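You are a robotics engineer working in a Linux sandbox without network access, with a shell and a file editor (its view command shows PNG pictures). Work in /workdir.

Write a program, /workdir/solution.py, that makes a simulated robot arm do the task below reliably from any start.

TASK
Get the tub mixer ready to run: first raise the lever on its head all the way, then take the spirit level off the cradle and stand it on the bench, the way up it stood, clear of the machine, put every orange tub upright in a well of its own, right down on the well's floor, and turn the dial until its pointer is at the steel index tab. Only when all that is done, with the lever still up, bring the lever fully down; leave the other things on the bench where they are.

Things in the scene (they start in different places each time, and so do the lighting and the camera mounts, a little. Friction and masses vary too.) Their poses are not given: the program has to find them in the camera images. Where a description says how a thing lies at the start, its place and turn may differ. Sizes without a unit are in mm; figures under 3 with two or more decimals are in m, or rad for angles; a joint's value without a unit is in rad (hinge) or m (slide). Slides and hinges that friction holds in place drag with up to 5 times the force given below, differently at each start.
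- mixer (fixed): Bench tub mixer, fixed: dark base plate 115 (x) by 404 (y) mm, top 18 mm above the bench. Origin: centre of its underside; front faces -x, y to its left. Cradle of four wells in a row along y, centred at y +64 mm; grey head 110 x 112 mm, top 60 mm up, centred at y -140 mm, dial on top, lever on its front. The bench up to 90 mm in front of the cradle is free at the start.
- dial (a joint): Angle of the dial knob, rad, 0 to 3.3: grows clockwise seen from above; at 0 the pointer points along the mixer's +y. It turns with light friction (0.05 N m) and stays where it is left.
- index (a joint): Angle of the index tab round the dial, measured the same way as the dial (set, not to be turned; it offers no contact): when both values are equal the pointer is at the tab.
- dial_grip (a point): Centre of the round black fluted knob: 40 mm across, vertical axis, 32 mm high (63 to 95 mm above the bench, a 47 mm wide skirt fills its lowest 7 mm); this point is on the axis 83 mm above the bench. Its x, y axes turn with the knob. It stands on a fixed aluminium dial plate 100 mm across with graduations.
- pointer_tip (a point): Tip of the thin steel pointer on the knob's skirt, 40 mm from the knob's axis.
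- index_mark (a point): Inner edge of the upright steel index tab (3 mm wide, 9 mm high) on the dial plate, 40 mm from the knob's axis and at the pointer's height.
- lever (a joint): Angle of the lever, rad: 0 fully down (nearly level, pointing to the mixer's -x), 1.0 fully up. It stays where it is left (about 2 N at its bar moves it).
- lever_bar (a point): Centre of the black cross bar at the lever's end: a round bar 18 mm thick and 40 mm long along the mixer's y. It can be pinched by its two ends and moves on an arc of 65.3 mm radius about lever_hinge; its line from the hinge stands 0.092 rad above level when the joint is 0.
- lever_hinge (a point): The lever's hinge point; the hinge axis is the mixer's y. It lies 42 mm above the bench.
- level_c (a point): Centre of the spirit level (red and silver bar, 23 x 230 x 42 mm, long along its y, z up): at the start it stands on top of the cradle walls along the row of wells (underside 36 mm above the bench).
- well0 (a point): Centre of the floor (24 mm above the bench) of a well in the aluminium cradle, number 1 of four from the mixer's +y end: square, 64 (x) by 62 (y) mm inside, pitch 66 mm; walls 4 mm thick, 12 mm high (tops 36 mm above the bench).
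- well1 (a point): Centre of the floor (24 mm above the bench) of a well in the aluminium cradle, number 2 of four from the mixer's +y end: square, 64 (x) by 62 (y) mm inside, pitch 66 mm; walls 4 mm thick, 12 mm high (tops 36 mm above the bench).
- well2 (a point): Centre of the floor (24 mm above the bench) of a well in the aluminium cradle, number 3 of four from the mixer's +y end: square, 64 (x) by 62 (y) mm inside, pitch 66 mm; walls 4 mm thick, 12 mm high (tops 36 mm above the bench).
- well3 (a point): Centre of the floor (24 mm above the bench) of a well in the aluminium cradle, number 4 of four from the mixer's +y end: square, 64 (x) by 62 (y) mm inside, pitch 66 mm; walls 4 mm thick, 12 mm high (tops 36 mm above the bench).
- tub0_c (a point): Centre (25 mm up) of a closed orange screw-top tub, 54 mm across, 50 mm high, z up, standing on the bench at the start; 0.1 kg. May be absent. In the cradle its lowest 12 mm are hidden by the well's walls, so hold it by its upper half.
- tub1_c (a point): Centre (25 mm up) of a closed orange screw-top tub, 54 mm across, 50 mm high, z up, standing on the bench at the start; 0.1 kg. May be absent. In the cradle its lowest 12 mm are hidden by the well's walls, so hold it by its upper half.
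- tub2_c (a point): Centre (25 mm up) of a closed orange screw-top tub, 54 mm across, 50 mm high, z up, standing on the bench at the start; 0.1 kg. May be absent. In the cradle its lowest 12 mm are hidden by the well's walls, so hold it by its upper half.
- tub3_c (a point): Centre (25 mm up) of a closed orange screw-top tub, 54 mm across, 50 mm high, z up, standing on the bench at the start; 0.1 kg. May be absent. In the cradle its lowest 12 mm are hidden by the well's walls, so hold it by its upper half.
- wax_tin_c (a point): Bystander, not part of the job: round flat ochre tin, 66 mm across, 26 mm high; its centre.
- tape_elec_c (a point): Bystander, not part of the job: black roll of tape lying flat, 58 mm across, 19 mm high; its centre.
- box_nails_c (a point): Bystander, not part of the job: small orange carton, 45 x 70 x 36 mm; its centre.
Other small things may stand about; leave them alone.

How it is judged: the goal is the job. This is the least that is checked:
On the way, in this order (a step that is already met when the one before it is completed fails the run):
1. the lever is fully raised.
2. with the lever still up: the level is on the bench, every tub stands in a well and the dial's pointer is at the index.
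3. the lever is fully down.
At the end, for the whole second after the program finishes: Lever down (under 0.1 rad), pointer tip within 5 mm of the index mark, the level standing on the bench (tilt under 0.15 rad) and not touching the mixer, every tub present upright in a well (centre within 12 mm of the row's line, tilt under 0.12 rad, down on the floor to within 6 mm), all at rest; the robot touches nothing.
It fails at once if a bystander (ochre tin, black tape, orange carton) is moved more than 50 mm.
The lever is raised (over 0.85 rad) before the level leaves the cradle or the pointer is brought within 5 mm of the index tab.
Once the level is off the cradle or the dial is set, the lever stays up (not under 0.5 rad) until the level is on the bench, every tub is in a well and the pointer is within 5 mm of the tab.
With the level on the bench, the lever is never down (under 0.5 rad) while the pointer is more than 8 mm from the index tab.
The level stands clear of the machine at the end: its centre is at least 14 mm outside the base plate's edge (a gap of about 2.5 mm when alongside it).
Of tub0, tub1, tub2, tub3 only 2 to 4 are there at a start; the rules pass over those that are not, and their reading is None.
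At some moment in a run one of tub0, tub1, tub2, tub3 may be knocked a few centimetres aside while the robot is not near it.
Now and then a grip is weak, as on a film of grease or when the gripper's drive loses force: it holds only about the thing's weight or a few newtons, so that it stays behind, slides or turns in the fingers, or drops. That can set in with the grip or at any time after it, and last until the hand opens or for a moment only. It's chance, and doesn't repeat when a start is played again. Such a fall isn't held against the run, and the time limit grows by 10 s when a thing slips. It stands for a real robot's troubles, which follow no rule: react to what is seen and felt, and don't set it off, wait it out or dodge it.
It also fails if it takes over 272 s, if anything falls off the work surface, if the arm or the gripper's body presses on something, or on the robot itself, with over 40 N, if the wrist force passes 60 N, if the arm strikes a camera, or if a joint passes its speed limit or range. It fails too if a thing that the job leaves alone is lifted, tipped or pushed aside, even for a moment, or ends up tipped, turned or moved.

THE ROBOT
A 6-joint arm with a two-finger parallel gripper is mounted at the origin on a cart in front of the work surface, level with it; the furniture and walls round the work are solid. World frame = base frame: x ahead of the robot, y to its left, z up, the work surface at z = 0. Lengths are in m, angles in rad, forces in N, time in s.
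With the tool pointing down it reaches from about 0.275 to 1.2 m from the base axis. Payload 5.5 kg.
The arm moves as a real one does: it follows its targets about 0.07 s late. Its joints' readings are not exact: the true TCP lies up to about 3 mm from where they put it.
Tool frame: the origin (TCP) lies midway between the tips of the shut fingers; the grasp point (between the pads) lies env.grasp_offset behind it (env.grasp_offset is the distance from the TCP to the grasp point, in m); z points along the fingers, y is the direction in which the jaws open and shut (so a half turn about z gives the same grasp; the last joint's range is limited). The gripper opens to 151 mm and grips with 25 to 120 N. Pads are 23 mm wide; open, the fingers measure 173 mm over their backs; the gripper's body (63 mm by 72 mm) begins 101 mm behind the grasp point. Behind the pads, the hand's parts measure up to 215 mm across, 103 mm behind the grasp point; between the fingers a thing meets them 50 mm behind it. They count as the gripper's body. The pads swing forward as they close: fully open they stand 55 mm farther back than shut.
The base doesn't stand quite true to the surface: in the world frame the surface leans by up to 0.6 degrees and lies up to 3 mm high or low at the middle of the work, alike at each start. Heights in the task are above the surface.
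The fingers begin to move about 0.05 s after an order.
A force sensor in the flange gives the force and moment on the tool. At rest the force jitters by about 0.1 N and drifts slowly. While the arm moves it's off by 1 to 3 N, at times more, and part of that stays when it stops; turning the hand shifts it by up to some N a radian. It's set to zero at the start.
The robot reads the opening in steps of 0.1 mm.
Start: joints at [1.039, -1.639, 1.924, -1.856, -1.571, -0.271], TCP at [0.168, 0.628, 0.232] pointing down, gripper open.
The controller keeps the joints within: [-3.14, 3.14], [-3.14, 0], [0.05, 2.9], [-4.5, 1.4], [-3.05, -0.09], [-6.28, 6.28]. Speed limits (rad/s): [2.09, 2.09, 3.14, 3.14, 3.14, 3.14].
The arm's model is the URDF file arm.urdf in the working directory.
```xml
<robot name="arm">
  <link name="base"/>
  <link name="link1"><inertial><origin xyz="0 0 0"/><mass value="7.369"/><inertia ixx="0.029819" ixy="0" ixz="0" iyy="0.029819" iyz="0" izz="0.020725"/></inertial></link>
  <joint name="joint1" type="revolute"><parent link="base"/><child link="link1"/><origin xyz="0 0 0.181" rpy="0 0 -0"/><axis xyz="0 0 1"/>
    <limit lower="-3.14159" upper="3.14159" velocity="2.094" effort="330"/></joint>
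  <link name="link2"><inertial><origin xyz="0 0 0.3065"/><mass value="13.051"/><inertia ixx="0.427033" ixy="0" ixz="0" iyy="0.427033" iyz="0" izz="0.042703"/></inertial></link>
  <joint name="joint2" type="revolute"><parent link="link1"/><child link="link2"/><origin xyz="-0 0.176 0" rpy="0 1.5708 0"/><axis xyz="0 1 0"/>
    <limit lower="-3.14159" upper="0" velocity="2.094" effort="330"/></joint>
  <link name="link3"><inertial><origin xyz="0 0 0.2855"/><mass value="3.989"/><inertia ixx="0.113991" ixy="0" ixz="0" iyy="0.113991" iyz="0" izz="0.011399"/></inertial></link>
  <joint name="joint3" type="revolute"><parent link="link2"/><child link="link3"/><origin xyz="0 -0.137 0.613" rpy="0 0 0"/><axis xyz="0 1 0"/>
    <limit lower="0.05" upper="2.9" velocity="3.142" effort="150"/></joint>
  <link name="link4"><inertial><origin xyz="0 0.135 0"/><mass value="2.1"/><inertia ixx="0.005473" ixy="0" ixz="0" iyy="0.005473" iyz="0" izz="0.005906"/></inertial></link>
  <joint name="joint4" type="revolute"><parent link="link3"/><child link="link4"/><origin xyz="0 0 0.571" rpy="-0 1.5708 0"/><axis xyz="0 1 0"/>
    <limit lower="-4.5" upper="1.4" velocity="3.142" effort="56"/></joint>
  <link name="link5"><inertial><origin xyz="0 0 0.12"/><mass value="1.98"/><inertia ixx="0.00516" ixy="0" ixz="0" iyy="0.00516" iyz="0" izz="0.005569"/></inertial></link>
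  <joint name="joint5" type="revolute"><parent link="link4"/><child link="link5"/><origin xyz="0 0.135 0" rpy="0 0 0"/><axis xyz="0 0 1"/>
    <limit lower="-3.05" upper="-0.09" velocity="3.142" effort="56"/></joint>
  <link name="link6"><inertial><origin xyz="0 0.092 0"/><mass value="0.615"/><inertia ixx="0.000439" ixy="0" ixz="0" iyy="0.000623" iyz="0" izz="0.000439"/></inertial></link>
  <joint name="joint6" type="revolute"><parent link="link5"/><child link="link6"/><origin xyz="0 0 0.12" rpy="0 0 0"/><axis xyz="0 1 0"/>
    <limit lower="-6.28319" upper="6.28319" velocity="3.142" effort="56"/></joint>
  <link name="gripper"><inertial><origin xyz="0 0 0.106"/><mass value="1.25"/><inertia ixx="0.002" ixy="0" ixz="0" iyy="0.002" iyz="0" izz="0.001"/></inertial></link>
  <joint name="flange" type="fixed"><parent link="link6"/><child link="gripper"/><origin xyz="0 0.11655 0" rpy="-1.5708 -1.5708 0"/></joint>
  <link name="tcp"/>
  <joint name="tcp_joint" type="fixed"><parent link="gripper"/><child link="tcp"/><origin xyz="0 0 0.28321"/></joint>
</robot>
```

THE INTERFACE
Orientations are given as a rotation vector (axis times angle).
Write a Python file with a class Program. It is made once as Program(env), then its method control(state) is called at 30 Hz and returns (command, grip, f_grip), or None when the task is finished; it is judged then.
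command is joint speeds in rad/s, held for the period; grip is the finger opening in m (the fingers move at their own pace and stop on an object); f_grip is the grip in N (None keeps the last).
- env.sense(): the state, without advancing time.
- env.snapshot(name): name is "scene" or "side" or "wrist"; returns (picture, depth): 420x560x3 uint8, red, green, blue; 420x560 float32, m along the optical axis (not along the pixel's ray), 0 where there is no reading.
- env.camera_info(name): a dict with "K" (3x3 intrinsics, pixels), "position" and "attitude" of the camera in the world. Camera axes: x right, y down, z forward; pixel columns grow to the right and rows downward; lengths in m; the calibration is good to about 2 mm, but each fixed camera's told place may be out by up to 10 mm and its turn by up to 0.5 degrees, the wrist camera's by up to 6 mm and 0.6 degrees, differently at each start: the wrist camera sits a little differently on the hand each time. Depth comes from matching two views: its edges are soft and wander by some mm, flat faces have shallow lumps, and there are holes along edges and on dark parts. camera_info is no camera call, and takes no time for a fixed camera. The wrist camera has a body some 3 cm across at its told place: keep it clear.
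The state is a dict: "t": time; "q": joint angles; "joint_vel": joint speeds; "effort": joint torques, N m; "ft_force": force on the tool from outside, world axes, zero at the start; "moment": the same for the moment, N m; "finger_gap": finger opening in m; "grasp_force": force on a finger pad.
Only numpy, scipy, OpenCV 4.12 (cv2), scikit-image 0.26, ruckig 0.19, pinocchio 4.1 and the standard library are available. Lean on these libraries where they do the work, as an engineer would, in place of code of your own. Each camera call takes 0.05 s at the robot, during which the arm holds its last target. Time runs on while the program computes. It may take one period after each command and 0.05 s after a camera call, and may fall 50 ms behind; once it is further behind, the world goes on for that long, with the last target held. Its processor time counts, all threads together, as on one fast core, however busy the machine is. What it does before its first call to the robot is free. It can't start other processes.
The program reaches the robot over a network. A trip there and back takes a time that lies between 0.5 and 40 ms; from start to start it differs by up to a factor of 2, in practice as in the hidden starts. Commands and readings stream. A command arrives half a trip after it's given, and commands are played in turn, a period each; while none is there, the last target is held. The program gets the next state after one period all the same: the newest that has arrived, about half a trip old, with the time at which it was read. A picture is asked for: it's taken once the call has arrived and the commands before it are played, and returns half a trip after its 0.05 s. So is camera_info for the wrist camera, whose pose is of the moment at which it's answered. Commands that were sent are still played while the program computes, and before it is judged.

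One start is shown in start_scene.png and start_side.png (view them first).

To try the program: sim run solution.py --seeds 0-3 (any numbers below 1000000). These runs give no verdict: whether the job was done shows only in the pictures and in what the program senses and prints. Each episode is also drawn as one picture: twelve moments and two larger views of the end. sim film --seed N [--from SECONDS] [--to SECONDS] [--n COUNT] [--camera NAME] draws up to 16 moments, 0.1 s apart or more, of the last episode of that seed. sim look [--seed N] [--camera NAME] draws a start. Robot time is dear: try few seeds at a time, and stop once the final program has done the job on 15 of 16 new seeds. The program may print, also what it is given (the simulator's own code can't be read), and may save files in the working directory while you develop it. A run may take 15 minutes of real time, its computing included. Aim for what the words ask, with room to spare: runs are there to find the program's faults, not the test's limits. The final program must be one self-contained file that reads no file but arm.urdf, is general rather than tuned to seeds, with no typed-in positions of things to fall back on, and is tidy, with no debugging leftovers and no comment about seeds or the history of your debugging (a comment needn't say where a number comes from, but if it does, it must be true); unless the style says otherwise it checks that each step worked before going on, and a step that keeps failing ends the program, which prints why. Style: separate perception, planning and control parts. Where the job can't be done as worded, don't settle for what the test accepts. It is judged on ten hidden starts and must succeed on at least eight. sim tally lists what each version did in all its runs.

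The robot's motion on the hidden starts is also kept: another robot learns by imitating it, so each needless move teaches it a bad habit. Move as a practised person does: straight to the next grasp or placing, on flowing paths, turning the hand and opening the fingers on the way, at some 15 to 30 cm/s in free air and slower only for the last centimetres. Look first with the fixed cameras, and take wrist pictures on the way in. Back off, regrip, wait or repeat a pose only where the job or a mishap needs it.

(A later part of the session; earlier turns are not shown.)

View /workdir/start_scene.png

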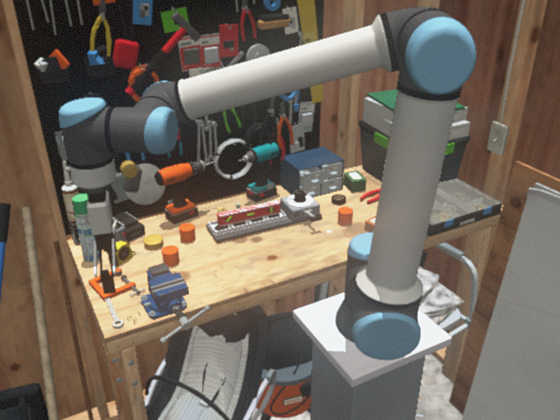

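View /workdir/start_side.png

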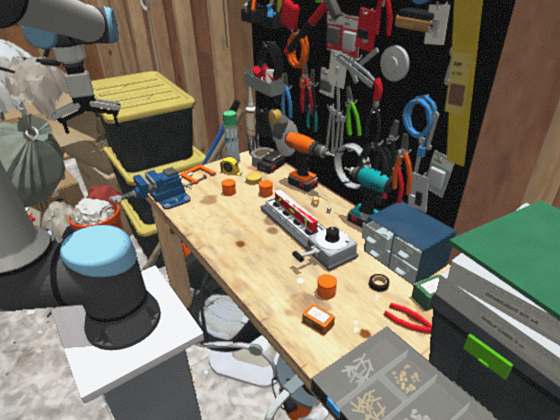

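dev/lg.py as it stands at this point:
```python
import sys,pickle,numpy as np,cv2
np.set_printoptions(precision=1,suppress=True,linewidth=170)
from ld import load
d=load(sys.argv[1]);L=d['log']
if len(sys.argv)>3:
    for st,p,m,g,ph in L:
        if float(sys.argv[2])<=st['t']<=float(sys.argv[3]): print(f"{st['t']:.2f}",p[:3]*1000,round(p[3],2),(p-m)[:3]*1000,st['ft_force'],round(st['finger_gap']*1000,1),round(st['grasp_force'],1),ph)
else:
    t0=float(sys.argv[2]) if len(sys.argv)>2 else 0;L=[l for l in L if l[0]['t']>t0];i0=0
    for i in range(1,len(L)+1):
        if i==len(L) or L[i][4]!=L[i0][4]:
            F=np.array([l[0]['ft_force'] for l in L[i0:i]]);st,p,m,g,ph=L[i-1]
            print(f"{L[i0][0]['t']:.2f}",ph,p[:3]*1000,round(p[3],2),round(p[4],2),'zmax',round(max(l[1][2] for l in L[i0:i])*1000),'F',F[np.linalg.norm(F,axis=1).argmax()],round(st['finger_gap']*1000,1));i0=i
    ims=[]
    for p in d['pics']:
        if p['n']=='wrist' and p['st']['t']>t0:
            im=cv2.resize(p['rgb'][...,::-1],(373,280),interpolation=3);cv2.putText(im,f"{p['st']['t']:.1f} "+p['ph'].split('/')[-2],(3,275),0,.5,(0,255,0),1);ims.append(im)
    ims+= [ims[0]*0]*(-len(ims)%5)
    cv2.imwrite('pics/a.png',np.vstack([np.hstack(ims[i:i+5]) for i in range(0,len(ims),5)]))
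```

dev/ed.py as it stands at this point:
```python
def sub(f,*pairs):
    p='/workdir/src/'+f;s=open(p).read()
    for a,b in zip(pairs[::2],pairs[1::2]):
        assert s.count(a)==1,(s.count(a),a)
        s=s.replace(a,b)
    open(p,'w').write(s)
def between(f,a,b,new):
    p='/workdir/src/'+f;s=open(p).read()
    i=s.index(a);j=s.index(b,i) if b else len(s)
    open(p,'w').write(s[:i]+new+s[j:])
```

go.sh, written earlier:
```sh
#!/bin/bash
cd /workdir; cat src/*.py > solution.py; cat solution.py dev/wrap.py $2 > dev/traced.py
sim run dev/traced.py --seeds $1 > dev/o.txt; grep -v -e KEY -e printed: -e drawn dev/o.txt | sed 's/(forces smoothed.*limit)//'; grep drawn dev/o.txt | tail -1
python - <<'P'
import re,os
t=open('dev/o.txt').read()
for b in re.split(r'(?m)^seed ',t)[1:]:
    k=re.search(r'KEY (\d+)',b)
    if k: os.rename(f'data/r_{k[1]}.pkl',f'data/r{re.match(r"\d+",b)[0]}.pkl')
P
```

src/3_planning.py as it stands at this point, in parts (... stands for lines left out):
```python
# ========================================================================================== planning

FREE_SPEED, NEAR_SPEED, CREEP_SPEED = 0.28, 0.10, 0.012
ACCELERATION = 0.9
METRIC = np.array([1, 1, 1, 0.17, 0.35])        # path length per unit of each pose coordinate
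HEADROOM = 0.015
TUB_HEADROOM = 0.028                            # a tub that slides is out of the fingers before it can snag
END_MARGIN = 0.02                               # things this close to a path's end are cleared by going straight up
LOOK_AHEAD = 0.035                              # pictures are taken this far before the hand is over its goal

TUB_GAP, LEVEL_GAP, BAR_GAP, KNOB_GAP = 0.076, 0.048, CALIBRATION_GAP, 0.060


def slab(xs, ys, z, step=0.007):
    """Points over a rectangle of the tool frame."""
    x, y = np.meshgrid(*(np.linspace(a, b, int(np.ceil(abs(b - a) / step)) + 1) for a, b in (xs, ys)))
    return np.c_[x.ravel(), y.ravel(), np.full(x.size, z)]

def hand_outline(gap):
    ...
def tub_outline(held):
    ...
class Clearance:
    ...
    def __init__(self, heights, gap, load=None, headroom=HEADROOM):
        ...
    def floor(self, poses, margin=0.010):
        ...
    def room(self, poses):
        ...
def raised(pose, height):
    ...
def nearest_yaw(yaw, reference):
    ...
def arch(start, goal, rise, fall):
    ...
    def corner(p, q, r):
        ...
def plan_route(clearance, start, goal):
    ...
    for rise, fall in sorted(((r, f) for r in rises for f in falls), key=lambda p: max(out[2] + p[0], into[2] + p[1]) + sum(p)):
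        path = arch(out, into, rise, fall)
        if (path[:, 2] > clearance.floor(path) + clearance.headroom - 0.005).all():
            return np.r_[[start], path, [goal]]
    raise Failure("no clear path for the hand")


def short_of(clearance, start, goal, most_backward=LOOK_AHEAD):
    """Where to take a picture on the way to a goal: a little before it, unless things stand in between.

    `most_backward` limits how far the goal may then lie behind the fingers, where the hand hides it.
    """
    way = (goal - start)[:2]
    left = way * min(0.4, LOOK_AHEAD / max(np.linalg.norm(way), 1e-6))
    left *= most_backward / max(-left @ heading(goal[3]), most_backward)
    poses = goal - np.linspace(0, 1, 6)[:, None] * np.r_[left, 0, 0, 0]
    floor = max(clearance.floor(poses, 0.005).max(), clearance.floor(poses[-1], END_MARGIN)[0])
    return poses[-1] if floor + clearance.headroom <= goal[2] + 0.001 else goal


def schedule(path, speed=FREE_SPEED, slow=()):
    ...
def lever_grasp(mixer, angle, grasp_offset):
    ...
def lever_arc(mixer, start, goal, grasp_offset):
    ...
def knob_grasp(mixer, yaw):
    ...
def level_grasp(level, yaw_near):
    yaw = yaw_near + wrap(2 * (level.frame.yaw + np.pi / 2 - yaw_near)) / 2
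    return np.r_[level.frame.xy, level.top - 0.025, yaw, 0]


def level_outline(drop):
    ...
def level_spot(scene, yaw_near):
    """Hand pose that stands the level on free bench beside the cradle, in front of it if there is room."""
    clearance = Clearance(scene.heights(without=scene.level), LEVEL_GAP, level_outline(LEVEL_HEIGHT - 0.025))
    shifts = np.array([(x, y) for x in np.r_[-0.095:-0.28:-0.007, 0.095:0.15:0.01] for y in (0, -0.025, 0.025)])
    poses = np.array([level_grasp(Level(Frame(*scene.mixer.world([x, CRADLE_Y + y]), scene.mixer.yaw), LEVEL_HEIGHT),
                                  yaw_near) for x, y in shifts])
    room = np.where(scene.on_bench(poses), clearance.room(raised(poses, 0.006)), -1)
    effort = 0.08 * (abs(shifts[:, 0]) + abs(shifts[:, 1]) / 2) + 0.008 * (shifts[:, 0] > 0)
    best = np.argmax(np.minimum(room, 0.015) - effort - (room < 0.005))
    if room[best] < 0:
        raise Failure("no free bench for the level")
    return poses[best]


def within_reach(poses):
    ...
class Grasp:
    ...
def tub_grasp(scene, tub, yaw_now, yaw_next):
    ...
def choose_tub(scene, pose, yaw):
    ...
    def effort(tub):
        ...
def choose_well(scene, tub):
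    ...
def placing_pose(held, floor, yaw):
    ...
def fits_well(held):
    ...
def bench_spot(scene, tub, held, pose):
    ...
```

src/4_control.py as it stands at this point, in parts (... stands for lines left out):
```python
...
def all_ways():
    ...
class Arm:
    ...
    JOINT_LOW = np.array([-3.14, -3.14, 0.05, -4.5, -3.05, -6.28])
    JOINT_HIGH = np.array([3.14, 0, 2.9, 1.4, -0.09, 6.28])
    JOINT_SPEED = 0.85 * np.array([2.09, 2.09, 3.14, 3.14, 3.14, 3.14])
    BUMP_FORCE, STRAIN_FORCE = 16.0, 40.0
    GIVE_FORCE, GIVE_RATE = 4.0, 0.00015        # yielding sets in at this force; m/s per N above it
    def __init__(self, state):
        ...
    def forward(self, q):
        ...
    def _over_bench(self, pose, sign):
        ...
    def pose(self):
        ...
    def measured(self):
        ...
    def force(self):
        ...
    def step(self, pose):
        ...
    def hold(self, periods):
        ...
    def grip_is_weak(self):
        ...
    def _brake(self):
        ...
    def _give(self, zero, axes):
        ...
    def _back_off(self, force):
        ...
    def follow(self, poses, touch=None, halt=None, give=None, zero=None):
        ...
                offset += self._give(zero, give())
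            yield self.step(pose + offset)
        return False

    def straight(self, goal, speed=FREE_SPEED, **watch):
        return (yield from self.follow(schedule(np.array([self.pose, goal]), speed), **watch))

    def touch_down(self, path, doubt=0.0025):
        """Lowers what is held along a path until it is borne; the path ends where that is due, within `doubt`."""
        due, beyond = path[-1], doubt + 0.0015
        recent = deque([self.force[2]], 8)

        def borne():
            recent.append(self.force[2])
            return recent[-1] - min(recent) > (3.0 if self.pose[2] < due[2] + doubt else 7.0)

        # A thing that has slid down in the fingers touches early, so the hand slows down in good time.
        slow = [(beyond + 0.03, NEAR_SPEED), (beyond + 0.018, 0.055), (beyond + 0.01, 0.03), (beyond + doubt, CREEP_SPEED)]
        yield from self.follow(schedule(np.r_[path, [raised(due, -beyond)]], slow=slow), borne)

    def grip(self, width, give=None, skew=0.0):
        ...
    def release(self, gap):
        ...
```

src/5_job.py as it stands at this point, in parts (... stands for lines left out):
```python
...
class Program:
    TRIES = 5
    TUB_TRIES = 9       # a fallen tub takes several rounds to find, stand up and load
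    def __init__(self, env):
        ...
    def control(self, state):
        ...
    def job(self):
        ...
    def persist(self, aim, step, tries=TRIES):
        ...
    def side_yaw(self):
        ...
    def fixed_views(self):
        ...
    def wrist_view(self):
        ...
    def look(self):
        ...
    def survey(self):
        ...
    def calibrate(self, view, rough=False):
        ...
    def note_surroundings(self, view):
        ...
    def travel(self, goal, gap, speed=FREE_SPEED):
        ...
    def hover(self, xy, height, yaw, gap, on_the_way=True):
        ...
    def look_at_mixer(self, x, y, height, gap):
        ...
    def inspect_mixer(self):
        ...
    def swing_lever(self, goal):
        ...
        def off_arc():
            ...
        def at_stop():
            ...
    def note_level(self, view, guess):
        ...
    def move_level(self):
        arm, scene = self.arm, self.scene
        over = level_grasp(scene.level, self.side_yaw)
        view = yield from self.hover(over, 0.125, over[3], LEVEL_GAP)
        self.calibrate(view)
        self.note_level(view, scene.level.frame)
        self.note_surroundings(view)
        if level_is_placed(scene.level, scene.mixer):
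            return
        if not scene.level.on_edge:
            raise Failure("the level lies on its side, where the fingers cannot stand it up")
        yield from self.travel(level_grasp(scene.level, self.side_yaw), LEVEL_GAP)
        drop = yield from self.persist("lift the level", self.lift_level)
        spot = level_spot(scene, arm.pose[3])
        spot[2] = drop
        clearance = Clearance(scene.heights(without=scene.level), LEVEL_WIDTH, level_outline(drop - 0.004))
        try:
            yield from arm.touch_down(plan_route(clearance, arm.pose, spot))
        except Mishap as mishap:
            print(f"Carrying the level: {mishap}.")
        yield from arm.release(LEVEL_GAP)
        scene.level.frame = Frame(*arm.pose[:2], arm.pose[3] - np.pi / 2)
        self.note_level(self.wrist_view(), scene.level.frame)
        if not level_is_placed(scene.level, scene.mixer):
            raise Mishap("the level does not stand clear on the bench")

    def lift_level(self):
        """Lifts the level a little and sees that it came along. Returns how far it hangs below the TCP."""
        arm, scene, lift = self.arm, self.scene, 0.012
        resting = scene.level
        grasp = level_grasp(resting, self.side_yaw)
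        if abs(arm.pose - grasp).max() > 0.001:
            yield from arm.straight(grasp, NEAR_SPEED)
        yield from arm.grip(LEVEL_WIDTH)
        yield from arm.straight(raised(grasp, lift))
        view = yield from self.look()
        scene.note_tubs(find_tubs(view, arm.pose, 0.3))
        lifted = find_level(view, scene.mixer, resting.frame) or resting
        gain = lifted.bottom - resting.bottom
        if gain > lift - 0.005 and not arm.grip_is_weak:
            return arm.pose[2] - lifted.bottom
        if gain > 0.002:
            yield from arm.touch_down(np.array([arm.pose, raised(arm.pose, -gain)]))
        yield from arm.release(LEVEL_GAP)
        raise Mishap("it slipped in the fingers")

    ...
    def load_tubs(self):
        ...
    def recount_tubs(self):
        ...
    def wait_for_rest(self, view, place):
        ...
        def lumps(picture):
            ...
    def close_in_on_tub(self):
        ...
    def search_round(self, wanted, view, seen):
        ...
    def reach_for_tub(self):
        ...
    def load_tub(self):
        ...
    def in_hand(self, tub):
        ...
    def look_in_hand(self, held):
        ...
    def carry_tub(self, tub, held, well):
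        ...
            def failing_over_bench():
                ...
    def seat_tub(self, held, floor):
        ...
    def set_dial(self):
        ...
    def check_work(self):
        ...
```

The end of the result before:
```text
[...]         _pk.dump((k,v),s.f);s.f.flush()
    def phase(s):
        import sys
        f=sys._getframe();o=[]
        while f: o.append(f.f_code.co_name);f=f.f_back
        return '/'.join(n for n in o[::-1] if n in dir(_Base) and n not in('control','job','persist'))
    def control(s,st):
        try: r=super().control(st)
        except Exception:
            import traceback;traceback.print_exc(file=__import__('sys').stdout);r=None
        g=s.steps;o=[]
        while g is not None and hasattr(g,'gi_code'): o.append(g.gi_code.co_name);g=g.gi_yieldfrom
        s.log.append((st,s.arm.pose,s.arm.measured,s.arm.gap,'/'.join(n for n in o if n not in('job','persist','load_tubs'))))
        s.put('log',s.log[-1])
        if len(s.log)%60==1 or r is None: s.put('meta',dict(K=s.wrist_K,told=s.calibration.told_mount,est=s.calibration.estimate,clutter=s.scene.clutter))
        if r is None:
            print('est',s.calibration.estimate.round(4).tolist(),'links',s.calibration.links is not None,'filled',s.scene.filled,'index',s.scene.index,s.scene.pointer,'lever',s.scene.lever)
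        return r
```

```bash
cd /workdir; cat > dev/slip.py <<'E'

_P2=Program
class Program(_P2):
    """Forces one loss of grip each at the lever, the level and the dial."""
    done=None
    def control(s,st):
        r=super().control(st)
        if r is None: return r
        if s.done is None:
            s.done={};s.rng=np.random.default_rng(int(s.key)+3);s.cnt={};s.on=None
            s.when={'swing_lever':s.rng.integers(5,20),'move_level/touch_down':s.rng.integers(3,22),'set_dial':s.rng.integers(10,25)}
        ph=s.log[-1][4]
        if s.arm.held_width is None: s.on=None
        for k,w in s.when.items():
            if ph.startswith(k) and s.arm.held_width is not None and k not in s.done:
                s.cnt[k]=s.cnt.get(k,0)+1
                if s.cnt[k]>=w:
                    s.done[k]=1;s.on=s.arm.held_width+0.003;print('SLIP',k,round(st['t'],1),s.scene.mixer.local(s.arm.measured[:3]).round(3))
        if s.on: return r[0],s.on,r[2]
        return r
E
dev/go.sh 33-35 dev/slip.py
```

```text
seed 33: ran (19.19 s, 0.12 s of it while the program computed)
  peaks : {'wrist_N': 34.85, 'joint_speed': 0.4}
    SLIP swing_lever 5.5 [-0.125 -0.14   0.038]
    Trying to raise the lever: the lever stands at 0.14 rad.
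    Trying to lift the level: it slipped in the fingers.
    Trying to lift the level: it slipped in the fingers.
    SLIP move_level/touch_down 16.1 [-0.02   0.061  0.063]
    Trying to stand the level on the bench: the level does not stand clear on the bench.
    Stopped: the level lies on its side, where the fingers cannot stand it up.
    est [-0.0012, 0.0049, 0.0019, -0.0017, 0.0041, -0.0078, -0.009, -0.0019, 0.0046, 0.5521, -0.0721, -0.1213] links True filled set() index 2.0194480042123377 0.684278167986013 lever 1.010000000000001
seed 34: stopped at 13.55 s: the force at the wrist passed 60 N (13.55 s, 0.09 s of it while the program computed)
  peaks : {'wrist_N': 66.3, 'joint_speed': 0.4}
    SLIP swing_lever 5.7 [-0.114 -0.139  0.065]
    Trying to raise the lever: the lever stands at 0.60 rad.
    SLIP move_level/touch_down 13.3 [-0.062  0.067  0.058]
seed 35: ran (17.19 s, 0.15 s of it while the program computed)
  peaks : {'wrist_N': 23.63, 'joint_speed': 0.41}
    SLIP swing_lever 5.2 [-0.12  -0.138  0.054]
    Trying to raise the lever: the lever stands at 0.40 rad.
    SLIP move_level/touch_down 13.1 [0.014 0.053 0.101]
    Trying to stand the level on the bench: the level is out of sight.
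    Stopped: the level lies on its side, where the fingers cannot stand it up.
    est [-0.0014, -0.0019, -0.0038, 0.0027, 0.0023, 0.0033, -0.0099, -0.002, 0.0072, 0.5306, 0.0976, 0.2258] links True filled set() index 2.7465296846630536 0.24719378707929018 lever 0.9950000000000011
3 run
seed 35 drawn, picture: /workdir/pics/film_66_35.png
```

```bash
cd /workdir; python dev/lg.py 34 12.0 13.6; python dev/lg.py 33 | head -60; sim film --seed 34 --from 12.6 --to 13.55 --n 8 --camera side
```

View /workdir/pics/film_66_35.png

```text
12.00 [569.5  38.5  53.7] 1.69 [ 0.2 -0.1 -4.2] [ 0.2 -0.5 -0.3] 48.0 0.0 move_level/travel/follow
12.03 [569.5  38.5  53.4] 1.69 [ 0.3 -0.1 -2.4] [ 0.6  0.1 -0.9] 48.0 0.0 move_level/travel/follow
12.07 [569.5  38.5  53.3] 1.69 [ 0.3 -0.1 -1.1] [ 0.4  0.2 -0.9] 48.0 0.0 move_level/travel/follow
12.10 [569.5  38.5  53.3] 1.69 [ 0.3 -0.1 -0.3] [ 0.5  0.  -0.6] 48.0 0.0 move_level/lift_level/grip
12.13 [569.5  38.5  53.3] 1.69 [ 0.3 -0.1  0.1] [ 0.1  0.1 -0.4] 48.0 0.0 move_level/lift_level/grip
12.17 [569.5  38.5  53.3] 1.69 [ 0.2 -0.   0.2] [ 0.3  0.  -0.2] 46.6 0.0 move_level/lift_level/grip
12.20 [569.5  38.5  53.3] 1.69 [ 0.1 -0.   0.2] [ 0.2  0.  -0.4] 41.6 0.0 move_level/lift_level/grip
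12.23 [569.5  38.5  53.3] 1.69 [ 0.1 -0.   0.1] [ 0.  -0.1 -0.3] 36.4 0.0 move_level/lift_level/grip
12.27 [569.5  38.5  53.3] 1.69 [ 0.  -0.   0.1] [ 0.1  0.1 -0.2] 31.0 0.0 move_level/lift_level/grip
12.30 [569.5  38.5  53.3] 1.69 [ 0. -0.  0.] [ 0.1 -0.2 -0.2] 25.8 0.0 move_level/lift_level/grip
12.33 [569.5  38.5  53.3] 1.69 [-0.1  0.  -0.1] [ 3.2 -0.6  2.2] 21.9 26.1 move_level/lift_level/grip
12.37 [569.5  38.5  53.3] 1.69 [-0.2  0.  -0.2] [ 0.3 -0.   1. ] 21.9 26.7 move_level/lift_level/grip
12.40 [569.5  38.5  53.5] 1.69 [-0.2  0.   0.1] [0.7 0.1 1.5] 21.9 26.8 move_level/lift_level/straight/follow
12.43 [569.5  38.5  54. ] 1.69 [-0.2  0.   0.5] [1.1 0.1 1.2] 21.9 26.8 move_level/lift_level/straight/follow
12.47 [569.5  38.5  55.1] 1.69 [-0.2  0.   1.6] [ 0.8 -0.1 -1.3] 21.9 26.4 move_level/lift_level/straight/follow
12.50 [569.5  38.5  57.1] 1.69 [ 0.1 -0.   3.4] [-0.1 -0.2 -3.6] 21.9 26.2 move_level/lift_level/straight/follow
12.53 [569.5  38.5  59.3] 1.69 [ 0.3 -0.1  5.2] [ 0.  -0.1 -4. ] 21.9 26.2 move_level/lift_level/straight/follow
12.57 [569.5  38.5  61.6] 1.69 [ 0.5 -0.1  6.4] [ 0.1  0.2 -3.9] 21.9 26.2 move_level/lift_level/straight/follow
12.60 [569.5  38.5  63.5] 1.69 [ 0.5 -0.1  6.5] [ 0.1 -0.3 -3.9] 21.9 26.2 move_level/lift_level/straight/follow
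12.63 [569.5  38.5  64.6] 1.69 [ 0.5 -0.1  5.5] [-0.1 -0.1 -3.3] 21.9 26.2 move_level/lift_level/straight/follow
12.67 [569.5  38.5  65. ] 1.69 [ 0.4 -0.1  3.8] [ 0.  -0.2 -2.7] 21.9 26.2 move_level/lift_level/straight/follow
12.70 [569.5  38.5  65.3] 1.69 [ 0.2 -0.1  2.2] [ 0.1  0.7 -1.7] 21.9 26.2 move_level/lift_level/straight/follow
12.73 [569.5  38.5  65.3] 1.69 [ 0. -0.  1.] [-0.5 -0.1 -2.1] 21.9 26.2 move_level/lift_level/look/hold
12.77 [569.2  38.5  65.2] 1.69 [-0.2 -0.1  0.3] [-0.6 -0.1 -2.7] 21.9 26.2 move_level/touch_down/follow
12.85 [568.7  38.4  65.2] 1.69 [-0.6 -0.1  0. ] [ 0.2  0.3 -3.5] 21.9 26.2 move_level/touch_down/follow
12.88 [567.6  38.2  65.1] 1.69 [-1.6 -0.3 -0. ] [ 0.4  0.3 -3.4] 21.9 26.2 move_level/touch_down/follow
12.92 [565.7  37.8  64.9] 1.69 [-3.2 -0.6 -0.1] [ 1.  -0.1 -3.7] 21.9 26.2 move_level/touch_down/follow
12.95 [562.8  37.3  64.7] 1.69 [-5.4 -1.  -0.3] [ 1.8  0.4 -3.6] 21.9 26.2 move_level/touch_down/follow
12.98 [558.9  36.6  64.4] 1.69 [-8.1 -1.4 -0.6] [ 2.1  0.4 -3.5] 21.9 26.2 move_level/touch_down/follow
13.02 [554.   35.8  64. ] 1.69 [-11.   -1.9  -0.8] [ 2.2  1.  -3.1] 21.9 26.2 move_level/touch_down/follow
13.05 [548.1  34.7  63.5] 1.69 [-13.8  -2.4  -1. ] [ 2.   0.4 -2.6] 21.9 26.2 move_level/touch_down/follow
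13.08 [541.3  33.5  62.9] 1.68 [-16.8  -2.9  -1.3] [ 2.3  1.1 -2.6] 21.9 26.2 move_level/touch_down/follow
13.12 [533.5  32.1  62.2] 1.68 [-19.6  -3.4  -1.6] [ 2.8  0.3 -2.5] 21.9 26.2 move_level/touch_down/follow
13.15 [525.1  30.7  61.4] 1.68 [-22.   -3.9  -1.9] [ 1.7  0.8 -2.7] 21.9 26.2 move_level/touch_down/follow
13.18 [516.3  29.1  60.3] 1.67 [-23.9  -4.2  -2.4] [ 2.3  0.9 -3.3] 21.9 26.2 move_level/touch_down/follow
13.22 [507.8  27.6  58.9] 1.67 [-24.7  -4.3  -3.1] [ 1.9  0.1 -2.2] 21.9 26.2 move_level/touch_down/follow
13.25 [499.9  26.2  57. ] 1.66 [-24.2  -4.2  -4.1] [ 1.3 -0.2 -3.2] 21.9 26.2 move_level/touch_down/follow
13.28 [493.   25.   54.7] 1.66 [-22.5  -4.   -5.3] [ 0.3 -0.8 -1.9] 21.9 26.2 move_level/touch_down/follow
13.32 [487.4  24.   52. ] 1.66 [-19.9  -3.5  -6.5] [-0.2 -0.8 -0.9] 21.9 26.2 move_level/touch_down/follow
13.35 [483.   23.2  49.1] 1.65 [-16.5  -3.   -7.4] [-1.9 -0.6 -2.3] 21.9 26.2 move_level/touch_down/follow
13.38 [479.7  22.6  46.1] 1.65 [-13.   -2.4  -8.1] [-3.  -1.4  0.1] 23.4 0.1 move_level/touch_down/follow
13.42 [477.4  22.2  43.1] 1.65 [-9.8 -1.9 -8.5] [-2.2 -0.6  0.4] 24.8 0.0 move_level/touch_down/follow
13.45 [475.9  22.   40.1] 1.65 [-7.  -1.4 -8.6] [-0.6 -0.7  0.3] 24.9 0.0 move_level/touch_down/follow
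13.48 [475.   21.8  37.2] 1.65 [-4.7 -0.9 -8.6] [-1.4 -0.1  0.1] 24.9 0.0 move_level/touch_down/follow
13.52 [477.5  22.3  42.9] 1.65 [0. 0. 0.] [-20.9   7.1  64.6] 24.9 34.3 move_level/touch_down/follow
0.32 inspect_mixer/look_at_mixer/hover/travel/follow [ 453.  -130.1  190. ] -0.08 0.0 zmax 232 F [ 2.3 -2.5  0. ] 70.0
3.75 inspect_mixer/look_at_mixer/hover/look/hold [ 453.  -130.1  190. ] -0.08 0.0 zmax 190 F [ 1.6 -1.  -0.1] 70.0
3.78 swing_lever/travel/follow [ 410.8 -195.1   36.1] -0.13 0.0 zmax 189 F [2.5 0.6 2.1] 70.0
4.97 swing_lever/grip [ 410.8 -195.1   36.1] -0.13 0.0 zmax 36 F [-2.2  5.   7.5] 39.0
5.31 swing_lever/follow [ 451.  -200.3   87.2] -0.13 0.0 zmax 87 F [  7.4  -4.5 -15.8] 42.0
6.81 swing_lever/release [ 451.  -200.3   87.2] -0.13 0.0 zmax 87 F [ 1.5 -0.3 -0.6] 59.0
7.01 swing_lever/travel/follow [ 411.9 -195.2   41.6] -0.13 0.0 zmax 87 F [ 3.6 -0.3 -0.7] 70.0
7.86 swing_lever/grip [ 411.8 -195.2   41.6] -0.13 0.0 zmax 42 F [-2.5  5.   8.2] 39.0
8.19 swing_lever/follow [ 448.  -199.3   85.9] -0.13 0.0 zmax 87 F [  6.1  -4.3 -16. ] 39.0
9.49 swing_lever/release [ 448.  -199.3   85.9] -0.13 0.0 zmax 86 F [-16.5   2.8   0.7] 61.3
9.72 move_level/hover/travel/follow [544.6 -42.7 125. ] 1.45 0.0 zmax 139 F [ 2.5  0.1 -0.9] 48.0
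11.61 move_level/hover/look/hold [544.6 -42.7 125. ] 1.45 0.0 zmax 125 F [-0.3  0.4 -0.6] 48.0
11.64 move_level/travel/follow [562.3 -12.2  53.3] 1.45 0.0 zmax 125 F [-1.6 -2.4  1. ] 48.0
12.53 move_level/lift_level/grip [562.3 -12.2  53.3] 1.45 0.0 zmax 53 F [ 2.7 -1.   2.7] 21.9
12.82 move_level/lift_level/straight/follow [562.3 -12.2  65.3] 1.45 0.0 zmax 65 F [ 0.1 -0.5 -3.2] 21.5
13.16 move_level/lift_level/look/hold [562.3 -12.2  65.3] 1.45 0.0 zmax 65 F [ 0.1 -0.4 -1.6] 21.5
13.19 move_level/lift_level/release [562.3 -12.2  65.3] 1.45 0.0 zmax 65 F [-0.1 -0.8 -2.4] 38.4
13.45 move_level/lift_level/straight/follow [562.3 -12.2  53.3] 1.45 0.0 zmax 65 F [ 0.2 -0.8 -1.5] 48.0
13.78 move_level/lift_level/grip [562.3 -12.2  53.3] 1.45 0.0 zmax 53 F [ 2.9 -1.4  0.9] 21.9
14.08 move_level/lift_level/straight/follow [562.3 -12.2  65.3] 1.45 0.0 zmax 65 F [ 0.1 -1.2 -3.4] 21.5
14.42 move_level/lift_level/look/hold [562.3 -12.2  65.3] 1.45 0.0 zmax 65 F [-0.4  0.  -1.6] 21.5
14.45 move_level/lift_level/release [562.3 -12.2  65.3] 1.45 0.0 zmax 65 F [ 0.3 -0.1 -2.3] 38.4
14.70 move_level/lift_level/straight/follow [562.3 -12.2  53.3] 1.45 0.0 zmax 65 F [ 0.6 -1.2  0.7] 48.0
15.03 move_level/lift_level/grip [562.3 -12.2  53.3] 1.45 0.0 zmax 53 F [ 2.  -1.1  2.1] 21.9
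15.33 move_level/lift_level/straight/follow [562.3 -12.2  65.3] 1.45 0.0 zmax 65 F [-0.8 -0.2 -4.3] 21.9
15.67 move_level/lift_level/look/hold [562.3 -12.2  65.3] 1.45 0.0 zmax 65 F [-0.5 -0.4 -2.2] 21.9
15.70 move_level/touch_down/follow [466.    3.4  24.2] 1.44 0.0 zmax 65 F [-15.9   5.2  51.2] 24.9
16.78 move_level/release [466.    3.4  24.2] 1.44 0.0 zmax 24 F [-8.4  3.9 43.3] 36.6
16.95 move_level/hover/travel/follow [464.4   3.9 125. ] 1.49 0.0 zmax 125 F [ 0.1 -0.8 -2.8] 48.0
17.81 move_level/hover/look/hold [464.4   3.9 125. ] 1.49 0.0 zmax 125 F [-0.3 -0.4  0.7] 48.0
17.84  [464.4   3.9 125.2] 1.49 0.0 zmax 125 F [-0.1 -0.5  0.4] 48.0
picture: /workdir/pics/part_3_34.png
```

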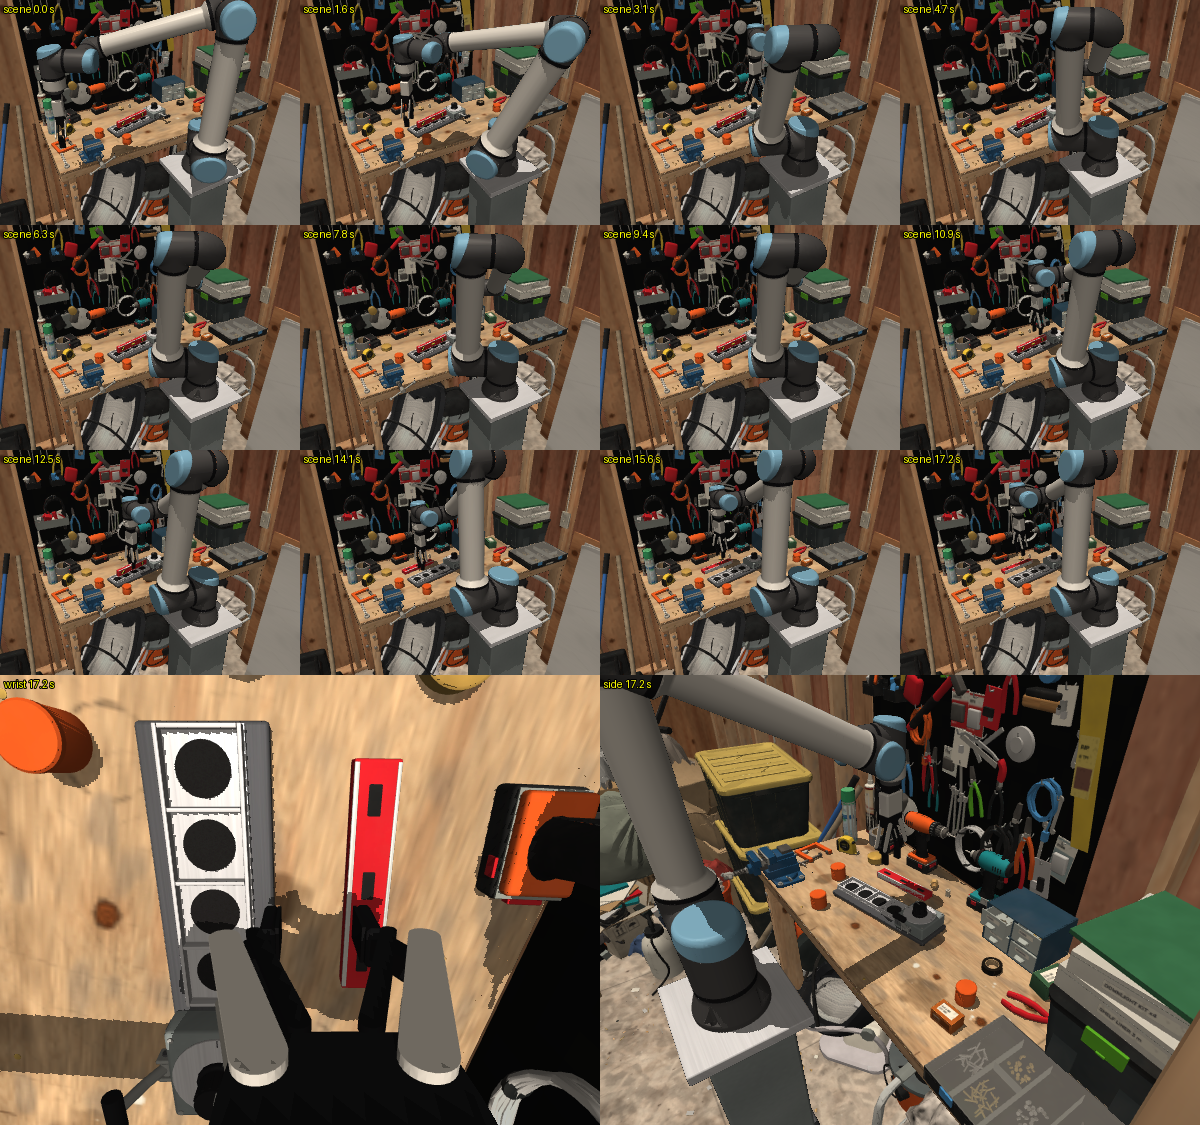

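```bash
cd /workdir; python dev/lg.py 33 12.75 13.25;  python dev/lg.py 33 14.05 14.5; cat dev/off.py; python dev/lg.py 35 9 | tail -12
```

View /workdir/pics/a.png

```text
12.76 [562.3 -12.2  53.3] 1.45 [-0.1  0.  -0.1] [ 2.7 -1.   2.7] 21.9 26.1 move_level/lift_level/grip
12.79 [562.3 -12.2  53.3] 1.45 [-0.2  0.1 -0.2] [-0.2 -0.3  1.6] 21.9 26.5 move_level/lift_level/grip
12.82 [562.3 -12.2  53.5] 1.45 [-0.2  0.1  0. ] [ 0.1 -0.5  2.1] 21.9 26.6 move_level/lift_level/straight/follow
12.86 [562.3 -12.2  54. ] 1.45 [-0.2  0.1  0.5] [ 0.2 -0.5  1.8] 21.9 26.6 move_level/lift_level/straight/follow
12.89 [562.3 -12.2  55.2] 1.45 [-0.2  0.1  1.6] [ 0.1 -0.4 -0.9] 21.9 26.1 move_level/lift_level/straight/follow
12.93 [562.3 -12.2  57.1] 1.45 [ 0.1 -0.   3.4] [-0.5 -0.2 -2.9] 21.9 26.0 move_level/lift_level/straight/follow
12.96 [562.3 -12.2  59.4] 1.45 [ 0.3 -0.1  5.2] [ 0.1 -0.5 -3.2] 21.9 25.9 move_level/lift_level/straight/follow
12.99 [562.3 -12.2  61.6] 1.45 [ 0.4 -0.1  6.3] [-0.1 -0.4 -3.2] 21.9 25.9 move_level/lift_level/straight/follow
13.03 [562.3 -12.2  63.5] 1.45 [ 0.5 -0.1  6.4] [ 0.1 -0.1 -3.1] 21.8 25.9 move_level/lift_level/straight/follow
13.06 [562.3 -12.2  64.6] 1.45 [ 0.4 -0.1  5.4] [-1.  -0.3 -2.4] 21.7 25.9 move_level/lift_level/straight/follow
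13.09 [562.3 -12.2  65.1] 1.45 [ 0.3 -0.1  3.7] [-0.5 -1.  -1.9] 21.6 25.9 move_level/lift_level/straight/follow
13.12 [562.3 -12.2  65.3] 1.45 [ 0.1 -0.1  2.2] [-0.9 -0.7 -1.9] 21.5 26.0 move_level/lift_level/straight/follow
13.16 [562.3 -12.2  65.3] 1.45 [ 0. -0.  1.] [ 0.1 -0.4 -1.6] 21.5 26.0 move_level/lift_level/look/hold
13.19 [562.3 -12.2  65.3] 1.45 [-0.   0.   0.3] [ 0.  -0.2 -1.7] 21.5 26.0 move_level/lift_level/release
14.05 [562.3 -12.2  53.3] 1.45 [-0.2  0.1 -0.2] [ 0.6 -0.3  0.5] 21.9 27.1 move_level/lift_level/grip
14.08 [562.3 -12.2  53.5] 1.45 [-0.2  0.1  0.1] [ 0.2 -0.5  1.5] 21.9 27.2 move_level/lift_level/straight/follow
14.12 [562.3 -12.2  54. ] 1.45 [-0.2  0.1  0.6] [ 0.6 -0.6  0.8] 21.9 27.2 move_level/lift_level/straight/follow
14.15 [562.3 -12.2  55.2] 1.45 [-0.2  0.1  1.6] [ 0.3 -0.6 -1.5] 21.9 26.8 move_level/lift_level/straight/follow
14.18 [562.3 -12.2  57.1] 1.45 [ 0.1 -0.   3.5] [-0.5 -0.5 -3.3] 21.9 26.7 move_level/lift_level/straight/follow
14.22 [562.3 -12.2  59.4] 1.45 [ 0.3 -0.1  5.2] [ 0.4 -0.6 -3.4] 21.9 26.2 move_level/lift_level/straight/follow
14.25 [562.3 -12.2  61.6] 1.45 [ 0.4 -0.1  6.3] [ 0.5 -0.5 -3.3] 21.9 25.9 move_level/lift_level/straight/follow
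14.28 [562.3 -12.2  63.5] 1.45 [ 0.5 -0.1  6.4] [ 0.1 -1.2 -3.4] 21.8 25.9 move_level/lift_level/straight/follow
14.32 [562.3 -12.2  64.6] 1.45 [ 0.4 -0.1  5.4] [ 0.2 -0.7 -2.8] 21.7 25.9 move_level/lift_level/straight/follow
14.35 [562.3 -12.2  65.1] 1.45 [ 0.3 -0.1  3.7] [-0.7 -0.1 -1.8] 21.6 25.9 move_level/lift_level/straight/follow
14.38 [562.3 -12.2  65.3] 1.45 [ 0.2 -0.1  2.2] [ 0.1  0.1 -1.3] 21.5 26.0 move_level/lift_level/straight/follow
14.42 [562.3 -12.2  65.3] 1.45 [ 0. -0.  1.] [-0.4  0.  -1.6] 21.5 26.0 move_level/lift_level/look/hold
14.45 [562.3 -12.2  65.3] 1.45 [-0.   0.   0.3] [-0.7 -0.2 -2.2] 21.5 26.0 move_level/lift_level/release
import sys,pickle,time,glob
exec(open('/workdir/src/1_head.py').read()+open('/workdir/src/2_perception.py').read()+open('/workdir/src/3_planning.py').read())
sys.path.insert(0,'/workdir/dev')
from k import fk
from ld import load
def wview(d,p,est=None):
    C=Calibration(d['told'],Frame(0,0,0));C._adopt(d['est'] if est is None else est)
    return C.place(View(p['rgb'],p['d'],d['K'],fk(p['q']),p['st']['finger_gap'])),C.mixer
9.03 swing_lever/release [475.3 -58.   85.6] 0.23 0.0 zmax 86 F [-1.8  1.   0.4] 61.3
9.06 move_level/hover/travel/follow [509.1 110.2 125. ] 1.84 0.0 zmax 138 F [-3.   0.9 -2. ] 48.0
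10.94 move_level/hover/look/hold [509.1 110.2 125. ] 1.84 0.0 zmax 125 F [ 1.1  1.  -0.3] 48.0
10.97 move_level/travel/follow [516.1 146.1  52.9] 1.84 0.0 zmax 125 F [1.2 1.8 1.5] 48.0
11.87 move_level/lift_level/grip [516.1 146.1  52.9] 1.84 0.0 zmax 53 F [3.4 0.9 4.2] 21.9
12.17 move_level/lift_level/straight/follow [516.1 146.1  64.9] 1.84 0.0 zmax 65 F [ 0.9  0.5 -4.1] 21.9
12.50 move_level/lift_level/look/hold [516.1 146.1  64.9] 1.84 0.0 zmax 65 F [ 0.6  0.5 -1.6] 21.9
12.53 move_level/touch_down/follow [608.2 181.2  13.2] 1.8 0.0 zmax 102 F [ 1.   0.8 -4.7] 24.9
14.75 move_level/release [608.2 181.2  13.2] 1.8 0.0 zmax 13 F [ 1.  -0.2  0. ] 36.6
14.92 move_level/hover/travel/follow [608.2 181.2 125. ] 1.8 0.0 zmax 125 F [ 0.9  0.4 -2.8] 48.0
15.81 move_level/hover/look/hold [608.2 181.2 125. ] 1.8 0.0 zmax 125 F [0.7 0.6 0.4] 48.0
15.84  [608.2 181.2 124.7] 1.8 0.0 zmax 125 F [0.7 0.2 0.5] 48.0
```

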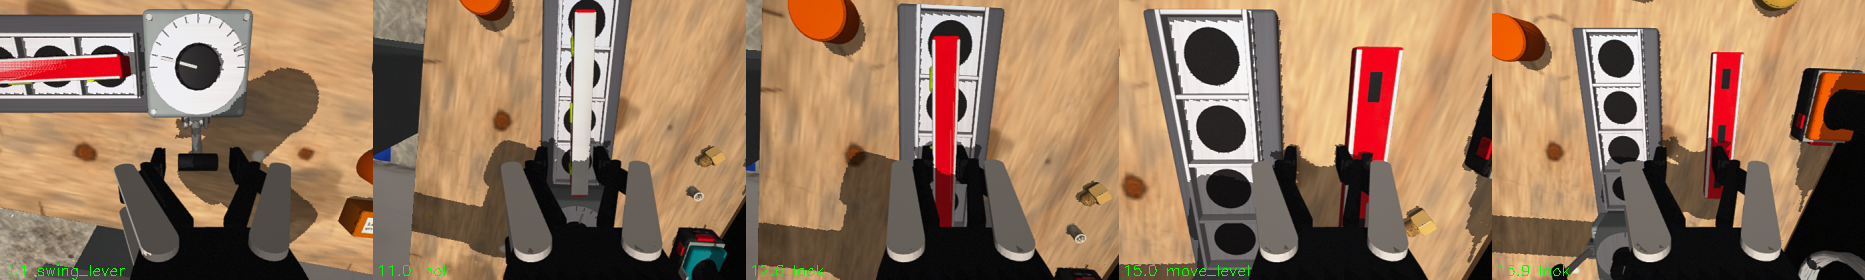

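```bash
cd /workdir; cat > dev/t13.py <<'E'
exec(open('dev/off.py').read())
d=load(33)
for p in d['pics']:
    if p['n']=='wrist' and 'level' in p['ph']:
        v,m=wview(d,p);l=find_level(v,m,Frame(*m.world([0,CRADLE_Y]),m.yaw))
        print(round(p['st']['t'],1),p['ph'],None if l is None else (round(l.top,4),round(l.slope,3),round(l.roll,3),round(l.bottom,4),m.local(l.frame.xy).round(4)),v.tool[2,3])
d=load(35)
m=Frame(*d['est'][9:])
xs=np.arange(-0.2,0.2,0.005);ys=np.arange(0.3,-0.15,-0.01)
for y in ys:
    print('%5.2f'%y,''.join(' 123456789#'[min(10,int(np.ceil(d['clutter'][Grid.cells(m.world([x,y]))]*100)))] for x in xs))
for p in d['pics']:
    if p['n']=='wrist':
        v,m=wview(d,p);print(p['ph'],[m.local(t.centre).round(3) for t in find_tubs(v,m.xy,0.5)])
E
python dev/t13.py
```

```text
11.7 move_level/hover/look/wrist_view (np.float64(0.0786), np.float64(-0.002), np.float64(0.002), np.float64(0.0366), array([0.003 , 0.0608])) 0.12496738612581765
13.2 move_level/lift_level/look/wrist_view (np.float64(0.0791), np.float64(-0.001), np.float64(0.004), np.float64(0.0371), array([0.0036, 0.064 ])) 0.06509909085813892
14.5 move_level/lift_level/look/wrist_view (np.float64(0.0792), np.float64(-0.001), np.float64(0.007), np.float64(0.0372), array([0.0037, 0.064 ])) 0.06509909085813892
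15.8 move_level/lift_level/look/wrist_view (np.float64(0.0907), np.float64(-0.001), np.float64(0.003), np.float64(0.0487), array([0.0036, 0.064 ])) 0.06509909085813892
17.0 move_level/wrist_view None 0.0247900939932868
17.9 move_level/hover/look/wrist_view None 0.12557299908489444
 0.30   11                                                       1                    
 0.29                                                            1                    
 0.28                                                              111             2 1
 0.27                                                           1                 1223
 0.26                                                             1    1        2 1333
 0.25                                                                          2 33323
 0.24                                                           1                  333
 0.23                                                                                3
 0.22                                                                                 
 0.21      1                                                                          
 0.20                                                                                 
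 0.19                                                                                 
 0.18                                                                                 
 0.17                                                                                 
 0.16                                                                                 
 0.15                                                                                 
 0.14                                                                                 
 0.13                                                                                 
 0.12                                                                                 
 0.11                                                                                 
 0.10                                                                                 
 0.09                                                                                 
 0.08                                                                                 
 0.07                                                                                 
 0.06                                                                                 
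 0.05                                                                                 
 0.04                                                                                 
 0.03                                                                                 
 0.02                                                                                 
 0.01                                                                                 
-0.00                                                                                 
-0.01                                                                                 
-0.02                                                                                 
-0.03                                                                                 
-0.04                                                                                 
-0.05                                                                                 
-0.06                                                                                 
-0.07                                                                                 
-0.08                                                                                 
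-0.09                                                                                 
-0.10                                                                                 
-0.11                                                                                 
-0.12                                                                                 
-0.13                                                             22                  
-0.14                                                                                 
survey/wrist_view []
inspect_mixer/look_at_mixer/hover/look/wrist_view []
swing_lever/wrist_view []
swing_lever/wrist_view []
move_level/hover/look/wrist_view []
move_level/lift_level/look/wrist_view []
move_level/wrist_view []
move_level/hover/look/wrist_view []
```

```bash
cd /workdir/dev; python - <<'E'
from ed import *
sub('3_planning.py','TUB_GAP, LEVEL_GAP, BAR_GAP, KNOB_GAP = 0.076, 0.048, CALIBRATION_GAP, 0.060\n','''TUB_GAP, LEVEL_GAP, BAR_GAP, KNOB_GAP = 0.076, 0.040, CALIBRATION_GAP, 0.060
LEVEL_DEPTH = 0.036                             # of the finger tips below the level's top
''')
sub('3_planning.py','''END_MARGIN = 0.02 ''','''LEVEL_HEADROOM = 0.005                          # a level that slides is borne before it is out of the fingers
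END_MARGIN = 0.02 ''')
sub('3_planning.py','''def short_of(''','''def skim(clearance, start, goal):
    """A path that is straight seen from above, and drawn taut over what stands under it."""
    path = np.linspace(start, goal, 40)
    floor = clearance.floor(path, 0.005) + clearance.headroom
    path[0, 2] = max(start[2], floor[0])
    for k in range(1, len(path)):
        path[k, 2] = path[k - 1, 2] + ((floor[k:] - path[k - 1, 2]) / np.arange(1, len(path) - k + 1)).max()
    return np.r_[[start], path, [goal]]


def short_of(''')
sub('3_planning.py','level.top - 0.025, yaw','level.top - LEVEL_DEPTH, yaw')
sub('3_planning.py','level_outline(LEVEL_HEIGHT - 0.025))','level_outline(LEVEL_HEIGHT - LEVEL_DEPTH))')
sub('3_planning.py','''np.r_[-0.095:-0.28:-0.007, 0.095:0.15:0.01] for y in (0, -0.025, 0.025)])''','''np.r_[-0.098:-0.28:-0.006, 0.1:0.15:0.01] for y in (0, -0.012, -0.025, 0.025)])''')
sub('3_planning.py','''+ 0.008 * (shifts[:, 0] > 0)
    best = np.argmax(np.minimum(room, 0.015)''','''+ 0.012 * (shifts[:, 0] > 0)
    best = np.argmax(np.minimum(room, 0.01)''')
sub('4_control.py','def touch_down(self, path, doubt=0.0025):','def touch_down(self, path, doubt=0.0025, speed=FREE_SPEED):')
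sub('4_control.py','[raised(due, -beyond)]], slow=slow)','[raised(due, -beyond)]], speed, slow)')
between('5_job.py','''        spot = level_spot(scene, arm.pose[3])''','''    def lift_level(self):''','''        try:
            yield from self.carry_level(drop)
        except Mishap as mishap:
            print(f"Carrying the level: {mishap}.")
        yield from arm.release(LEVEL_GAP)
        self.note_level_in_hand(self.wrist_view())
        if not level_is_placed(scene.level, scene.mixer):
            raise Mishap("the level does not stand clear on the bench")

    def note_level_in_hand(self, view):
        pose = self.arm.pose
        self.scene.level.frame = Frame(*pose[:2], pose[3] - np.pi / 2)
        self.note_level(view, self.scene.level.frame)

    def carry_level(self, drop):
        """Takes the held level down to the bench. If it has slid and meets the mixer, the path is planned anew."""
        arm, scene = self.arm, self.scene
        spot = level_spot(scene, arm.pose[3])
        for _ in range(self.TRIES):
            spot[2] = drop
            clearance = Clearance(scene.heights(without=scene.level), LEVEL_WIDTH, level_outline(drop), LEVEL_HEADROOM)
            yield from arm.touch_down(skim(clearance, arm.pose, spot), speed=0.15)
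            if np.linalg.norm((spot - arm.pose)[:2]) < 0.005:
                return
            self.note_level_in_hand((yield from self.look()))
            drop = arm.pose[2] - scene.level.bottom

''')
sub('5_job.py','self.scene, 0.012','self.scene, 0.010')
sub('5_job.py','gain > lift - 0.005','gain > lift - 0.004')
E
cd ..; sed -n 172,200p src/5_job.py; dev/go.sh 33-35 dev/slip.py
```

```text
        if lever is None:
            raise Failure("the lever's bar is out of sight")
        scene.lever = lever
        if abs(lever - goal) > 0.055:
            raise Mishap(f"the lever stands at {lever:.2f} rad")

    # ----------------------------------------------------------------------------------- the level

    def note_level(self, view, guess):
        level = find_level(view, self.scene.mixer, guess)
        if level is None:
            raise Mishap("the level is out of sight")
        self.scene.level = level

    def move_level(self):
        arm, scene = self.arm, self.scene
        over = level_grasp(scene.level, self.side_yaw)
        view = yield from self.hover(over, 0.125, over[3], LEVEL_GAP)
        self.calibrate(view)
        self.note_level(view, scene.level.frame)
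        self.note_surroundings(view)
        if level_is_placed(scene.level, scene.mixer):
            return
        if not scene.level.on_edge:
            raise Failure("the level lies on its side, where the fingers cannot stand it up")
        yield from self.travel(level_grasp(scene.level, self.side_yaw), LEVEL_GAP)
        drop = yield from self.persist("lift the level", self.lift_level)
        try:
            yield from self.carry_level(drop)
seed 33: ran (38.19 s, 0.12 s of it while the program computed)
  peaks : {'wrist_N': 26.11, 'joint_speed': 0.5}
    SLIP swing_lever 5.5 [-0.125 -0.14   0.038]
    Trying to raise the lever: the lever stands at 0.14 rad.
    SLIP set_dial 29.9 [ 0.001 -0.14   0.074]
    Trying to set the dial: the pointer is 0.66 rad off the tab.
    The mixer is ready.
    est [-0.001, 0.0049, 0.0019, -0.0021, 0.0026, -0.0042, -0.0081, -0.0021, 0.0043, 0.5522, -0.0721, -0.1266] links True filled {0, 1} index 2.0194480042123377 2.0104348567550154 lever -0.004999999999999921
seed 34: ran (56.17 s, 0.09 s of it while the program computed)
  peaks : {'wrist_N': 30.85, 'joint_speed': 0.52}
    SLIP swing_lever 5.7 [-0.114 -0.139  0.065]
    Trying to raise the lever: the lever stands at 0.60 rad.
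    Carrying a tub: the grip weakened.
    Trying to put a tub in a well: the tub is not in a well yet.
    Carrying a tub: the grip weakened.
    Trying to put a tub in a well: the tub is not in a well yet.
    SLIP set_dial 44.8 [ 0.    -0.139  0.074]
    Trying to set the dial: the pointer is 2.04 rad off the tab.
    The mixer is ready.
    est [0.0031, -0.0034, -0.0007, 0.001, -0.0066, -0.002, -0.0081, -0.0023, 0.0061, 0.5739, -0.0347, 0.0785] links True filled {0, 1, 2, 3} index 2.4762133383484706 2.467552562907323 lever -0.004999999999999921
seed 35: ran (46.97 s, 0.17 s of it while the program computed)
  peaks : {'wrist_N': 31.45, 'joint_speed': 0.53}
    SLIP swing_lever 5.3 [-0.12  -0.139  0.054]
    Trying to raise the lever: the lever stands at 0.41 rad.
    SLIP set_dial 35.5 [ 0.001 -0.139  0.074]
    Trying to set the dial: the pointer is 2.11 rad off the tab.
    The mixer is ready.
    est [-0.0014, -0.002, -0.0038, 0.002, 0.0023, 0.0021, -0.0101, -0.0019, 0.007, 0.53, 0.0975, 0.2272] links True filled {0, 1, 3} index 2.731381606650941 2.7452331532955627 lever -0.01499999999999993
3 run
seed 35 drawn, picture: /workdir/pics/film_69_35.png
```

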